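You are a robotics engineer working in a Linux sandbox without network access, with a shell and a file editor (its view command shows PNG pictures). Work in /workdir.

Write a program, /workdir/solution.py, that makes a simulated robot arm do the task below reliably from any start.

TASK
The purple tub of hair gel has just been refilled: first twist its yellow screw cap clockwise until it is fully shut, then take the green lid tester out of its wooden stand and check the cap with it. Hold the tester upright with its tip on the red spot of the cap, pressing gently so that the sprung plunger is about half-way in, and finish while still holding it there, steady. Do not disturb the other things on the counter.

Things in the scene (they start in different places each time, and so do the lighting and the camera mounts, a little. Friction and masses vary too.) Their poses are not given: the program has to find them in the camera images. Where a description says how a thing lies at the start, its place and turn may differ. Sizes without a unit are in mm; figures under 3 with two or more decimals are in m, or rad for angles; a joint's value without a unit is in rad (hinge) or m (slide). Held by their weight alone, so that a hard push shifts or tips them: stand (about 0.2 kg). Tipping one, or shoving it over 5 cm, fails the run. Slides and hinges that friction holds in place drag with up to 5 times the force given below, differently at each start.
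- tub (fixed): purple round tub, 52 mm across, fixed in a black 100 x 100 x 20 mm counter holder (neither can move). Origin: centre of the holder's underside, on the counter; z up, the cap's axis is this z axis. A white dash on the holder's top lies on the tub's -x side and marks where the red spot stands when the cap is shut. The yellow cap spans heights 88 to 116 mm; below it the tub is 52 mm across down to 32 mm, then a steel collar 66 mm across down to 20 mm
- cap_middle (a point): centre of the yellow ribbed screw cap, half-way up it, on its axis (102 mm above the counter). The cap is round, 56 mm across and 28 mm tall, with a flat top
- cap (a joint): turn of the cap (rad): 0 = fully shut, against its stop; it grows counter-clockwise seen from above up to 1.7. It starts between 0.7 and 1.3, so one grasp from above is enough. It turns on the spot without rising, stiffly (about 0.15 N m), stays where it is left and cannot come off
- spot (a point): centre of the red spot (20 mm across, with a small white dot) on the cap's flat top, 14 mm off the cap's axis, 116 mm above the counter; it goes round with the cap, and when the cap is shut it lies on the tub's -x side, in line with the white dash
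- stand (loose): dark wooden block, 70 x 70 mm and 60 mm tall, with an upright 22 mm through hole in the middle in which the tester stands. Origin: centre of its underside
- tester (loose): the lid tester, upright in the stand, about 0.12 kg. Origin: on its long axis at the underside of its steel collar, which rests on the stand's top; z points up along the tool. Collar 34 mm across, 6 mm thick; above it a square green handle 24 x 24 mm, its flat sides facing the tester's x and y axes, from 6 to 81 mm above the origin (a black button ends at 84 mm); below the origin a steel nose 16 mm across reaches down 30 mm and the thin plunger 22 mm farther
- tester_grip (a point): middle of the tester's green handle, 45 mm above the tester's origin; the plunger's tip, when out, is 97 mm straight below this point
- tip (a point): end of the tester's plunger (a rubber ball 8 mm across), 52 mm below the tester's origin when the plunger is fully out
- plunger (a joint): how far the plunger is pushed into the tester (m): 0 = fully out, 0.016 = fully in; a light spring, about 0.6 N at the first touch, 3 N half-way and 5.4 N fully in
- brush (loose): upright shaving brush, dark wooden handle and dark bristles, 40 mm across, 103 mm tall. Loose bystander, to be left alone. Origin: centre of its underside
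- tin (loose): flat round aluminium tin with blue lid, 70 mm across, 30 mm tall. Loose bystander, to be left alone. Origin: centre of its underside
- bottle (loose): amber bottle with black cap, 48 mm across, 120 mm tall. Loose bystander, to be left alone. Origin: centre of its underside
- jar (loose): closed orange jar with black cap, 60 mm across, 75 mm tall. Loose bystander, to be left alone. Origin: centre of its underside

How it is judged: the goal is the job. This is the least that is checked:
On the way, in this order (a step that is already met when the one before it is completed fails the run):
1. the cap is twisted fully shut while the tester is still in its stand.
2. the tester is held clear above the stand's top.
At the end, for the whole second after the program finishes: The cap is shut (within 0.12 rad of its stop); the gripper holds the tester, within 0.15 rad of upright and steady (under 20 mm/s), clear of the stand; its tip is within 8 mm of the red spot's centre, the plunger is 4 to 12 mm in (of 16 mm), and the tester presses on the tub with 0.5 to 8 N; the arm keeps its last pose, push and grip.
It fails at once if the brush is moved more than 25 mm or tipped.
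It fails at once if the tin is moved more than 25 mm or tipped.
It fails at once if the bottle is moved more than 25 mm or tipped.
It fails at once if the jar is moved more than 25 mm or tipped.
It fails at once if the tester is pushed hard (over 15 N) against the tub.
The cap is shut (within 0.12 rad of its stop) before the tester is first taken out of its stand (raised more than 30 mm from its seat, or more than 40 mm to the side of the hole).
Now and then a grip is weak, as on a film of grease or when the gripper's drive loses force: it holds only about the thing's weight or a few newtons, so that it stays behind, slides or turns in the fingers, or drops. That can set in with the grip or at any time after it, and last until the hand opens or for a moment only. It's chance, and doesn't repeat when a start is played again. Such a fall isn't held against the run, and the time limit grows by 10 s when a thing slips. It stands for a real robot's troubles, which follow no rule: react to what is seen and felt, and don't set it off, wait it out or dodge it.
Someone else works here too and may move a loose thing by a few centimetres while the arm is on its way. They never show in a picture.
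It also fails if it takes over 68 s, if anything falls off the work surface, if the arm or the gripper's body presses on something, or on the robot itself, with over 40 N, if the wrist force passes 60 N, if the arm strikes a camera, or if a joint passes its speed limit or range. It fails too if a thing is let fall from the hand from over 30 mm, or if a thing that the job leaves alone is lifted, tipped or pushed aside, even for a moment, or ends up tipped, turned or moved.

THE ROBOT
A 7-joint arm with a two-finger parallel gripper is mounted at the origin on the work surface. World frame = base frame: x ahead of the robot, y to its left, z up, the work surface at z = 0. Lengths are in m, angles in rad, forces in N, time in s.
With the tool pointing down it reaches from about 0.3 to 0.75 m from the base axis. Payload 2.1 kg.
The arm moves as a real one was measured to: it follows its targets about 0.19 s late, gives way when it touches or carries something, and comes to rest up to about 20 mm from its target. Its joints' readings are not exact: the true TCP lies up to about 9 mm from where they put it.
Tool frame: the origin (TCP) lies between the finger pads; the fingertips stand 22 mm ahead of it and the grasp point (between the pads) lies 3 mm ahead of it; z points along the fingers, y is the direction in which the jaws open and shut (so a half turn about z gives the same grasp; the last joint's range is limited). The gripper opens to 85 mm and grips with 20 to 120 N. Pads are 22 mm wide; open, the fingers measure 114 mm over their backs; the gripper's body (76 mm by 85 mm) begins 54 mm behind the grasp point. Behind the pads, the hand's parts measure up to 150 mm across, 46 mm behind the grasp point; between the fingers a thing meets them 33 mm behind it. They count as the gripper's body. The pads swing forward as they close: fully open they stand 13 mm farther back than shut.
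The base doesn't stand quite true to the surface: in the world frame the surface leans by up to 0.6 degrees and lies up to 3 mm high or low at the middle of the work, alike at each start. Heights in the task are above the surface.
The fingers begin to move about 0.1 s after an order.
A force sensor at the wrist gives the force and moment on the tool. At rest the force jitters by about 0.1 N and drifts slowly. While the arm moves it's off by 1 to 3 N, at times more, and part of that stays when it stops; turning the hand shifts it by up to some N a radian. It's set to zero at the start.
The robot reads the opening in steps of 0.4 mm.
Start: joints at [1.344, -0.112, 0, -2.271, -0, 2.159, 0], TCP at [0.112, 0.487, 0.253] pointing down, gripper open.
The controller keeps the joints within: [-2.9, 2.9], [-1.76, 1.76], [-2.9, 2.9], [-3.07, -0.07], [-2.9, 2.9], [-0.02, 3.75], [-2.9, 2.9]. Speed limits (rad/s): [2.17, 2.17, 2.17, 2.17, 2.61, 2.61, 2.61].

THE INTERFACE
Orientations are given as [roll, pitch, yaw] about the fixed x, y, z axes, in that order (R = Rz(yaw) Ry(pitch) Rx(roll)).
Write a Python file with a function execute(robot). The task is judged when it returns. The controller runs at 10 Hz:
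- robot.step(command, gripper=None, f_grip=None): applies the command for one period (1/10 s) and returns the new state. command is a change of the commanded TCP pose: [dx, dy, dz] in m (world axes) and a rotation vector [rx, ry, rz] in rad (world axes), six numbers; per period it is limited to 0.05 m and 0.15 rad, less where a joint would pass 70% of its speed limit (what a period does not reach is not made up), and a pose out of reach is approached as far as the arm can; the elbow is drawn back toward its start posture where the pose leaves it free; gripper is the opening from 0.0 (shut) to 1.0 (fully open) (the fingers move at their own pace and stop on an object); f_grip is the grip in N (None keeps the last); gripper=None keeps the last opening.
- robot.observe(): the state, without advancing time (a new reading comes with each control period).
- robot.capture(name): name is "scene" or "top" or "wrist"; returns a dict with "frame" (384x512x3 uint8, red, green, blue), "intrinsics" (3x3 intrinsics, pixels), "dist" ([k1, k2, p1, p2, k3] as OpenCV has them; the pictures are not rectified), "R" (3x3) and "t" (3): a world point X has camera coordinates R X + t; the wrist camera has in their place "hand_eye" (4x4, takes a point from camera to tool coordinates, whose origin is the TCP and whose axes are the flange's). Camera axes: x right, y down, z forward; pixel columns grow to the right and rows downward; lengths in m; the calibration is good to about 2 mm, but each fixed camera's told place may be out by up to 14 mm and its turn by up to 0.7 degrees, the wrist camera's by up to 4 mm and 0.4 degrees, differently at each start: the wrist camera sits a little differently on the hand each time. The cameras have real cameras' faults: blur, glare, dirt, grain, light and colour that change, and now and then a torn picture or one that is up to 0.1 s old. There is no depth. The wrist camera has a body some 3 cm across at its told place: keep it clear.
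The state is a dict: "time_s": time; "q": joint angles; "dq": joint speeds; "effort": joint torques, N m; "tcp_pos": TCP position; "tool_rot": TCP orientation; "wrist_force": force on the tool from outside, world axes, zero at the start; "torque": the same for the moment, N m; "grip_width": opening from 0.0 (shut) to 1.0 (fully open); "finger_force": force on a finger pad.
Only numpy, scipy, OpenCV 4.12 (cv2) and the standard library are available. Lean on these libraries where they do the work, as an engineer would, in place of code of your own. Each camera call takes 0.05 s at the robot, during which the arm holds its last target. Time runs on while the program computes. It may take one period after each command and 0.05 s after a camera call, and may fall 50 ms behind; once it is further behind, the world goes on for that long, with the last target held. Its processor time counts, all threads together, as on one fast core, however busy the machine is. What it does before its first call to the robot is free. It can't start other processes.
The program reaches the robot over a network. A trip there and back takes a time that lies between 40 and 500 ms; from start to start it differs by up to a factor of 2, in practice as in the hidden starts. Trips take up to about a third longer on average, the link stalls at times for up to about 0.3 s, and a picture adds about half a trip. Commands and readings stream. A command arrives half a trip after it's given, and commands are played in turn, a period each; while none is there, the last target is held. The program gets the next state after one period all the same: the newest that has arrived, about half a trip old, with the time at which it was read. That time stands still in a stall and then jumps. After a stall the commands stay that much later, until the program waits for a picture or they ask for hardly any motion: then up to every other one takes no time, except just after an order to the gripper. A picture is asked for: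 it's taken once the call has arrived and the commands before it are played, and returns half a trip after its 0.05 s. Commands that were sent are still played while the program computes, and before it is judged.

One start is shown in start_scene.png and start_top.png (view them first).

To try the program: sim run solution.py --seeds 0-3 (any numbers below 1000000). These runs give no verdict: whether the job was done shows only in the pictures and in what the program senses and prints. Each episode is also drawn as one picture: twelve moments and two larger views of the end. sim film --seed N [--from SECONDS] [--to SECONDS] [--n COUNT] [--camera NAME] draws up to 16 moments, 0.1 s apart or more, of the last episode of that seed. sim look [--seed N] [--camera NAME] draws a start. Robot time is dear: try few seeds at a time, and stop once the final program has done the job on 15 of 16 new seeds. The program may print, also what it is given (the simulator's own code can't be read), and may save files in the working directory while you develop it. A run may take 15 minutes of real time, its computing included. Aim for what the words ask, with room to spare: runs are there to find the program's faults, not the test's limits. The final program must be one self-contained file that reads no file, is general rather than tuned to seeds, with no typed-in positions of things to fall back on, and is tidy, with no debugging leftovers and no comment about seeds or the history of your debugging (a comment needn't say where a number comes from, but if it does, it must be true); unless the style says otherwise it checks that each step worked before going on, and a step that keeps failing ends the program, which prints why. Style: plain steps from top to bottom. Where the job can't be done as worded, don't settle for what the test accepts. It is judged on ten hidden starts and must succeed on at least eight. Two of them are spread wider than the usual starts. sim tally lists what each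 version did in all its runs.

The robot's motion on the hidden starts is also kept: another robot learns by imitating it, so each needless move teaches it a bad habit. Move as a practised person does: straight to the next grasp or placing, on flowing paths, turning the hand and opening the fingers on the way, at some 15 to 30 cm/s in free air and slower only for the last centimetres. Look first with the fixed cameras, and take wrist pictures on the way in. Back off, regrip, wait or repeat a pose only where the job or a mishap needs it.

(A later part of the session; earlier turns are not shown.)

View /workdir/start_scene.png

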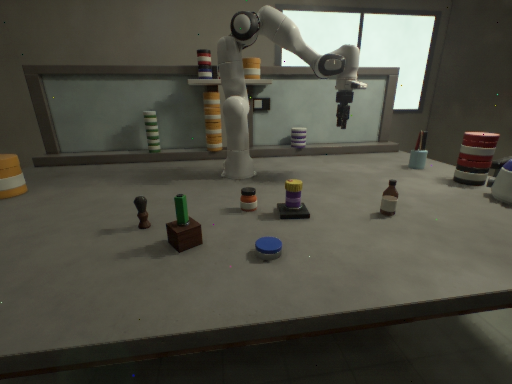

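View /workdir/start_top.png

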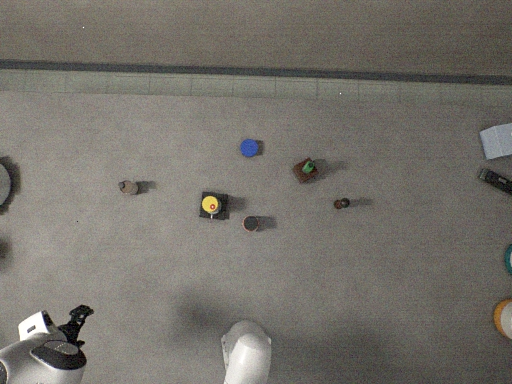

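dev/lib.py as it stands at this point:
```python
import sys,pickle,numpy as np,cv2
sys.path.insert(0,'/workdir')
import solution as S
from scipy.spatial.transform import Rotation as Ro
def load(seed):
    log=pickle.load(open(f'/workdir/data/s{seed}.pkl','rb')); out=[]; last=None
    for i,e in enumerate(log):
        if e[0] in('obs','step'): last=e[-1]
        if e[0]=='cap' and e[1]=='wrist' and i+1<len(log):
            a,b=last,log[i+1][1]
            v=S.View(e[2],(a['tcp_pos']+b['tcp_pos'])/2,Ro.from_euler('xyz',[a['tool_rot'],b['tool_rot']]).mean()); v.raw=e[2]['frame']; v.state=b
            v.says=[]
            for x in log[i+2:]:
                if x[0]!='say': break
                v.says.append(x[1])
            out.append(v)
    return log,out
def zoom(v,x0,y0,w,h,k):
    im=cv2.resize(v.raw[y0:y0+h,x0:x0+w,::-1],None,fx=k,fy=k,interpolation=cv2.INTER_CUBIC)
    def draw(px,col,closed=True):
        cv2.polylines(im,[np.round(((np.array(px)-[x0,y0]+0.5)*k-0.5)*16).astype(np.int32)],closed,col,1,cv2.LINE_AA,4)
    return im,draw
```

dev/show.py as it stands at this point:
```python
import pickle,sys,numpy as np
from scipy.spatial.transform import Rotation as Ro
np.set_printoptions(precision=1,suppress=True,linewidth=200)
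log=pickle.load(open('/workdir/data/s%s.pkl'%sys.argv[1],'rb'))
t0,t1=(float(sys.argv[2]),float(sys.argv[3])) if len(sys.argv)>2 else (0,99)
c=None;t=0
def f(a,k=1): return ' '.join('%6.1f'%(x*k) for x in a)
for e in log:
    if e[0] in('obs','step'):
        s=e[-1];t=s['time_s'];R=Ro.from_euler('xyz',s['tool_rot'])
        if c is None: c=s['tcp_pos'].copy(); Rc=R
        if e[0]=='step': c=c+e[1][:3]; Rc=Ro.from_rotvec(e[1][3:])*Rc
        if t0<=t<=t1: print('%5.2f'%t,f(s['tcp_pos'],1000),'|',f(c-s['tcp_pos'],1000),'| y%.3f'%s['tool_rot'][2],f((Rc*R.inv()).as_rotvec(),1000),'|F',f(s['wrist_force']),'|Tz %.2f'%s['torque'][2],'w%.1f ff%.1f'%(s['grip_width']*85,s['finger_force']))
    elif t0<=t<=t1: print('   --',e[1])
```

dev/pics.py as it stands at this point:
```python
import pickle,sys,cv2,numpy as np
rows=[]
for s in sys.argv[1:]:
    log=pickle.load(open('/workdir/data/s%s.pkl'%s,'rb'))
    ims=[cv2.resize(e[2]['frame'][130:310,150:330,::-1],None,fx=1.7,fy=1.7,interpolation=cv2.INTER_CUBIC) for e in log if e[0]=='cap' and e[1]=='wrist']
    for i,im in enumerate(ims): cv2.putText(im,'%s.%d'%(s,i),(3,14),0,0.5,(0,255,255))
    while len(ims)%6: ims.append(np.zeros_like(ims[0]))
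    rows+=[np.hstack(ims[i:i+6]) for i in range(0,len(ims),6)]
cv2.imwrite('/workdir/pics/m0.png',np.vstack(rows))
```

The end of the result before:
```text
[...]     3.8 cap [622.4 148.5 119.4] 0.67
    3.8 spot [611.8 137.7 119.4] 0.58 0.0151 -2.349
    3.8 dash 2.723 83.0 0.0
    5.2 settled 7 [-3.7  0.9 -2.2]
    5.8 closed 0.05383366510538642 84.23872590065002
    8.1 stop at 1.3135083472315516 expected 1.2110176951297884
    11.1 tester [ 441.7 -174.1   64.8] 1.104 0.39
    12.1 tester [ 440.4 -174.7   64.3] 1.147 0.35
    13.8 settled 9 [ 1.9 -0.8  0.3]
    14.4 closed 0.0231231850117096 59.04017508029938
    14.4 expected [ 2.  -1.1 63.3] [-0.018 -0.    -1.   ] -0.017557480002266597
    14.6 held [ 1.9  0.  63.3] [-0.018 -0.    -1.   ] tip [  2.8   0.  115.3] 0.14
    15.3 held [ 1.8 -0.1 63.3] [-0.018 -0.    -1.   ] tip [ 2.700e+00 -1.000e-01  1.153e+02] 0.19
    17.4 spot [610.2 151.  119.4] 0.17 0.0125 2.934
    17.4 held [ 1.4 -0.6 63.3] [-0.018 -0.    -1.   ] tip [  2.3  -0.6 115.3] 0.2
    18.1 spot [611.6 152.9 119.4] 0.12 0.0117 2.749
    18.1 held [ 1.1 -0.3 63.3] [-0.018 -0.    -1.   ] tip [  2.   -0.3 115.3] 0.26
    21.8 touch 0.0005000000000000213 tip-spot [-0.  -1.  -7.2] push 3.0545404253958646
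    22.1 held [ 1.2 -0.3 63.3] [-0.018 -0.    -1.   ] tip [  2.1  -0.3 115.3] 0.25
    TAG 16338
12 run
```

```bash
cd /workdir/dev; cat > final.py <<'EOF'
from lib import *
import re
ims=[]
for seed in sys.argv[1:]:
    log,vs=load(seed); v=vs[-1]
    im,draw=zoom(v,205,165,75,65,4)
    held=[e[1] for e in log if e[0]=='say' and e[1].startswith('held')][-1]
    p,ax=[np.array(x.split(),float) for x in re.findall(r'\[([^\]]*)\]',held)[:2]]; p/=1000
    h=v.in_hand()
    draw(h.project(p+S.ring(0.017)+0.006*ax),(255,255,0)); draw(h.project(p+S.ring(0.010)-0.044*ax),(255,0,0))
    cv2.putText(im,seed,(3,14),0,0.5,(0,255,255)); ims.append(im)
while len(ims)%6: ims.append(0*ims[0])
cv2.imwrite('/workdir/pics/m0.png',np.vstack([np.hstack(ims[i:i+6]) for i in range(0,len(ims),6)]))
EOF
python3 final.py $(seq 6 17); python3 show.py 11 11 18.2
```

View /workdir/pics/m0.png

```text
11.13  487.0  -34.3  192.0 |    7.8    1.2  -12.8 | y-0.152    7.5   -8.2  -58.1 |F   -0.2    0.6   -0.4 |Tz -0.00 w60.0 ff0.0
   -- tester [484.7 -35.8  59.2] 1.463 0.49
11.22  488.4  -33.8  182.7 |    5.9   -0.1  -11.4 | y-0.172    9.3  -12.8  -32.6 |F   -0.7    0.3   -0.1 |Tz -0.01 w60.0 ff0.0
11.34  488.6  -34.2  176.5 |    5.3   -0.1  -13.1 | y-0.182   10.3  -17.9   -8.1 |F   -0.1    0.4    0.1 |Tz 0.01 w60.0 ff0.0
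11.43  489.2  -34.9  174.7 |    4.4    0.2  -19.3 | y-0.184   10.2  -16.9   14.4 |F   -1.2    0.2    0.4 |Tz 0.00 w60.0 ff0.0
11.55  490.8  -35.8  171.5 |    2.6    0.8  -24.1 | y-0.186   11.5  -13.3   37.8 |F   -0.6    0.3    0.1 |Tz 0.01 w60.0 ff0.0
11.64  491.7  -36.0  166.4 |    1.6    0.8  -26.9 | y-0.183   13.3  -11.6   55.3 |F    0.3    0.0    0.8 |Tz -0.01 w60.0 ff0.0
11.73  491.9  -35.8  159.2 |    1.4    0.5  -27.0 | y-0.171   14.2  -11.4   58.0 |F    1.1    0.1    0.1 |Tz -0.00 w60.0 ff0.0
11.83  491.7  -35.7  150.3 |    1.5    0.4  -21.0 | y-0.154   14.4  -12.3   46.0 |F    0.6   -0.1    0.7 |Tz 0.01 w60.0 ff0.0
11.95  491.5  -35.9  140.3 |    1.7    0.6  -11.0 | y-0.135   14.4  -13.9   27.1 |F   -0.8    0.9   -0.0 |Tz 0.00 w60.0 ff0.0
12.05  491.3  -36.1  133.6 |    1.9    0.9   -4.3 | y-0.125   14.7  -16.3   16.7 |F   -0.8    0.6   -0.3 |Tz 0.02 w60.0 ff0.0
12.14  491.3  -36.3  130.2 |    1.9    1.1   -0.9 | y-0.120   15.2  -18.3   12.4 |F   -0.1    0.5    0.4 |Tz 0.00 w60.0 ff0.0
12.24  491.2  -36.3  129.1 |    0.4    1.2   -1.0 | y-0.119   15.1  -19.2   10.6 |F   -0.3    0.3   -0.2 |Tz 0.00 w60.0 ff0.0
12.33  491.3  -36.2  129.1 |   -1.4    1.2   -2.0 | y-0.118   14.8  -18.8   10.1 |F   -0.2    0.1    0.3 |Tz 0.01 w60.0 ff0.0
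12.44  491.3  -36.1  129.1 |   -3.0    1.2   -3.0 | y-0.118   14.4  -18.6   10.0 |F   -0.1    0.3    0.1 |Tz 0.01 w60.0 ff0.0
12.54  491.1  -36.0  128.7 |   -4.5    1.2   -3.6 | y-0.118   14.1  -18.5   10.0 |F   -0.3    0.0    0.6 |Tz 0.01 w60.0 ff0.0
12.64  490.2  -35.9  127.7 |   -5.2    1.1   -3.4 | y-0.118   13.8  -18.6   10.0 |F   -0.4    0.1    0.3 |Tz 0.01 w60.0 ff0.0
12.74  488.9  -35.8  126.2 |   -5.2    1.1   -2.6 | y-0.118   13.4  -19.1   10.1 |F   -0.2    0.3   -0.1 |Tz 0.01 w60.0 ff0.0
12.84  487.4  -35.7  124.7 |   -4.9    1.0   -1.3 | y-0.118   13.1  -19.7   10.2 |F   -0.3    0.6   -0.1 |Tz 0.01 w60.0 ff0.0
   -- settled 9 [ 2.8  0.1 -0.6]
12.94  486.1  -35.7  123.3 |   -4.2    0.9    0.3 | y-0.118   12.7  -20.4   10.3 |F   -0.6    0.2    0.2 |Tz -0.00 w60.0 ff0.0
13.04  485.0  -35.6  122.1 |   -3.1    0.8    1.4 | y-0.118   12.4  -21.0   10.4 |F   -0.2   -0.1    0.3 |Tz 0.01 w60.0 ff0.0
13.11  484.4  -35.6  121.6 |   -2.5    0.8    2.0 | y-0.118   12.2  -21.4   10.5 |F   -0.6    0.1    0.5 |Tz 0.01 w51.7 ff0.0
13.22  483.9  -35.6  121.0 |   -2.0    0.8    2.5 | y-0.119   11.9  -22.0   10.7 |F   -0.4    0.4    0.1 |Tz -0.00 w34.3 ff0.0
13.32  484.1  -35.5  121.4 |   -2.2    0.8    2.2 | y-0.119   11.7  -20.8   10.7 |F    0.2    0.2   -0.2 |Tz 0.02 w23.8 ff57.4
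13.44  483.7  -35.5  121.2 |   -1.8    0.7    2.4 | y-0.119   11.3  -21.2   10.7 |F   -0.5    0.1   -0.1 |Tz 0.01 w23.8 ff57.6
   -- closed 0.023845784543325525 57.589271664619446
   -- expected [ 2.3 -0.6 61.9] [-0.02 -0.   -1.  ] -0.019802877635082906
   -- wrist
13.65  483.6  -35.5  121.1 |   -1.7    0.7    2.5 | y-0.119   10.9  -21.2   10.9 |F    0.0    0.3   -0.2 |Tz 0.01 w23.8 ff8.8
   -- held [ 1.9 -1.3 61.9] [-0.02 -0.   -1.  ] tip [  2.9  -1.3 113.9] 0.08
13.75  483.6  -35.5  121.1 |   -1.7    0.7    5.9 | y-0.119   10.8  -21.2   11.0 |F   -0.2    0.2    0.1 |Tz 0.01 w23.8 ff8.4
13.85  483.6  -35.5  121.1 |   -1.7    0.7   15.1 | y-0.119   10.7  -21.2   11.0 |F   -0.0    0.3   -0.1 |Tz 0.00 w23.8 ff8.4
13.93  483.6  -35.5  121.1 |   -1.7    0.7   29.9 | y-0.119   10.6  -21.0   11.0 |F   -0.5    0.4   -0.7 |Tz 0.00 w23.8 ff8.3
14.04  484.3  -35.5  122.8 |   -2.4    0.7   44.5 | y-0.119   10.4  -17.6   11.1 |F   -0.4    0.9   -0.5 |Tz -0.00 w23.8 ff8.3
14.14  486.3  -35.4  128.2 |   -4.4    0.6   55.4 | y-0.119   10.0   -7.6   11.2 |F   -0.7    0.4   -2.1 |Tz 0.00 w23.8 ff8.1
   -- wrist
14.34  486.7  -34.8  153.4 |   -4.8   -0.0   30.1 | y-0.120    6.5   -0.9   11.8 |F   -1.0    1.0   -1.8 |Tz 0.01 w23.8 ff5.2
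   -- held [-4.  -2.5 61.9] [-0.02 -0.   -1.  ] tip [ -2.9  -2.5 113.9] 0.27
14.43  487.0  -34.5  167.8 |   -5.1   -0.2   35.0 | y-0.120    4.8    4.3   12.1 |F   -0.7    0.4    0.0 |Tz -0.00 w23.1 ff8.0
14.54  486.7  -34.2  178.6 |   -4.8   -0.6   48.7 | y-0.120    3.6   12.2   12.1 |F   -0.0   -1.0    0.4 |Tz -0.00 w6.9 ff0.0
   -- MISHAP tester
14.64  485.3  -33.9  186.3 |   -3.4   -0.9   30.2 | y-0.120    2.4    8.7   11.9 |F   -0.1    0.9   -1.3 |Tz 0.01 w0.0 ff0.0
14.74  485.0  -33.6  199.8 |   -3.1   -1.2   10.1 | y-0.119    1.0    2.5   11.6 |F   -1.3    2.3   -0.7 |Tz 0.00 w0.0 ff0.0
14.84  486.8  -33.6  212.5 |   -4.9   -1.2   -5.0 | y-0.119    0.5   11.2   11.7 |F   -0.2    2.5    2.4 |Tz -0.00 w13.4 ff0.0
   -- wrist
15.04  485.8  -33.7  213.0 |   -3.9   -1.0   -5.5 | y-0.120    0.5   11.4   12.1 |F   -0.6    0.0    0.2 |Tz 0.01 w43.0 ff0.0
   -- tester [484.5 -33.7  59.2] 1.52 0.53
15.11  484.6  -33.7  211.0 |   -2.8   -0.6   -8.4 | y-0.120    0.4    7.1   21.1 |F   -0.2    0.3    0.1 |Tz 0.01 w52.7 ff0.0
15.11  484.6  -33.7  211.0 |   -2.8    0.2  -18.2 | y-0.120    0.4    7.1   40.8 |F   -0.2    0.3    0.1 |Tz 0.01 w52.7 ff0.0
15.33  483.0  -33.4  207.2 |   -1.3    0.6  -26.1 | y-0.118    0.5   -1.2   58.2 |F   -0.0    0.5   -0.4 |Tz 0.01 w60.0 ff0.0
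15.44  482.2  -33.0  205.2 |   -0.5    0.3  -32.7 | y-0.115    0.7   -5.3   64.5 |F   -0.2   -0.2    0.1 |Tz -0.00 w60.0 ff0.0
   -- wrist
15.72  480.3  -31.9  187.7 |    1.4   -0.8  -15.1 | y-0.078    1.9   -9.4   27.8 |F   -0.5   -0.0    1.0 |Tz 0.01 w60.0 ff0.0
   -- tester [487.6 -34.4  59.2] 1.493 0.39
15.83  479.5  -31.6  177.1 |    3.2   -1.3  -12.3 | y-0.069    2.7  -14.5   17.2 |F   -0.9    0.1   -0.0 |Tz 0.01 w60.0 ff0.0
15.92  479.4  -31.6  173.1 |    4.1   -1.4  -16.2 | y-0.067    2.9  -17.9   10.8 |F   -0.3   -0.2   -0.6 |Tz 0.00 w60.0 ff0.0
16.03  480.2  -31.8  170.7 |    3.8   -1.4  -21.6 | y-0.066    3.2  -17.0    4.7 |F    0.4    0.8    0.7 |Tz 0.01 w60.0 ff0.0
16.13  481.4  -32.1  167.4 |    3.1   -1.1  -26.1 | y-0.066    3.8  -13.5   -0.9 |F   -0.2   -0.0    0.5 |Tz -0.00 w60.0 ff0.0
16.23  481.9  -32.5  161.9 |    2.7   -0.8  -28.5 | y-0.067    4.4  -11.6   -5.9 |F    0.2   -0.4    0.2 |Tz 0.00 w60.0 ff0.0
16.33  482.3  -33.0  153.3 |    2.5   -0.3  -27.0 | y-0.068    5.2  -11.5   -9.1 |F    0.4    0.1    0.7 |Tz 0.00 w60.0 ff0.0
16.43  482.5  -33.6  144.7 |    2.3    0.2  -21.2 | y-0.068    6.0  -12.3  -10.0 |F   -1.4    0.8    0.9 |Tz 0.00 w60.0 ff0.0
16.54  482.8  -34.1  135.6 |    2.0    0.8  -12.0 | y-0.069    6.8  -13.5   -9.5 |F   -0.4   -0.9    0.1 |Tz 0.01 w60.0 ff0.0
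16.63  482.9  -34.4  129.1 |    1.9    1.1   -5.6 | y-0.069    7.2  -15.4   -9.2 |F   -0.5    1.1   -0.2 |Tz 0.00 w60.0 ff0.0
16.73  482.8  -34.6  124.7 |    2.0    1.2   -1.2 | y-0.069    7.5  -17.7   -9.1 |F   -0.8    0.3   -0.2 |Tz 0.00 w60.0 ff0.0
16.83  482.7  -34.6  123.2 |    3.2    1.3    0.4 | y-0.069    7.5  -18.8   -9.1 |F   -0.4    0.3   -0.0 |Tz -0.00 w60.0 ff0.0
16.93  482.8  -34.5  123.2 |    4.4    1.3    0.9 | y-0.069    7.4  -18.5   -9.2 |F   -0.4    0.4    0.3 |Tz 0.00 w60.0 ff0.0
17.04  482.9  -34.5  123.3 |    5.5    1.3    1.3 | y-0.069    7.3  -18.1   -9.3 |F   -0.4    0.2   -0.1 |Tz -0.00 w60.0 ff0.0
17.13  483.0  -34.4  123.3 |    6.6    1.2    1.8 | y-0.069    7.3  -17.9   -9.4 |F   -0.2    0.2    0.1 |Tz 0.01 w60.0 ff0.0
17.23  483.0  -34.3  123.3 |    7.6    1.1    2.3 | y-0.069    7.2  -17.6   -9.7 |F   -0.5    0.2    0.2 |Tz -0.00 w60.0 ff0.0
17.32  483.1  -34.1  123.3 |    8.7    0.9    2.7 | y-0.068    7.2  -17.4   -9.9 |F   -0.5    0.1    0.2 |Tz 0.00 w60.0 ff0.0
17.43  483.6  -34.0  123.7 |    9.3    0.8    2.8 | y-0.068    7.2  -16.5  -10.1 |F   -0.6    0.3    0.1 |Tz 0.00 w60.0 ff0.0
17.53  484.6  -34.0  124.4 |    9.3    0.7    2.5 | y-0.068    7.2  -14.6  -10.2 |F    0.1    0.5    0.1 |Tz 0.00 w60.0 ff0.0
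   -- settled 10 [-3.   0.3 -0.8]
17.63  485.8  -34.1  125.3 |    8.9    0.6    1.8 | y-0.068    7.3  -12.3  -10.3 |F    0.1   -0.1    0.1 |Tz 0.00 w60.0 ff0.0
17.73  486.8  -34.1  126.1 |    7.8    0.7    1.0 | y-0.068    7.4  -10.2  -10.3 |F   -0.3   -0.1    0.1 |Tz -0.00 w60.0 ff0.0
17.83  487.9  -34.2  126.9 |    6.7    0.8    0.2 | y-0.068    7.5   -8.1  -10.2 |F   -0.2    0.1    0.4 |Tz 0.01 w48.1 ff0.0
17.94  488.6  -34.3  127.3 |    6.1    0.8   -0.3 | y-0.068    7.6   -6.9  -10.2 |F   -0.6    0.2    0.4 |Tz 0.00 w31.8 ff0.0
18.02  489.0  -34.3  127.7 |    5.7    0.9   -0.6 | y-0.068    7.6   -6.0  -10.2 |F   -0.2    0.0   -0.2 |Tz -0.03 w23.1 ff58.3
18.13  489.3  -34.3  127.7 |    5.3    0.8   -0.6 | y-0.068    7.6   -5.8  -10.3 |F    0.1    0.1   -0.2 |Tz -0.00 w23.1 ff58.5
   -- closed 0.0231231850117096 58.517477998975664
   -- expected [-1.4 -0.3 68.5] [-0.005 -0.    -1.   ] -0.005227560123541294
   -- wrist
```

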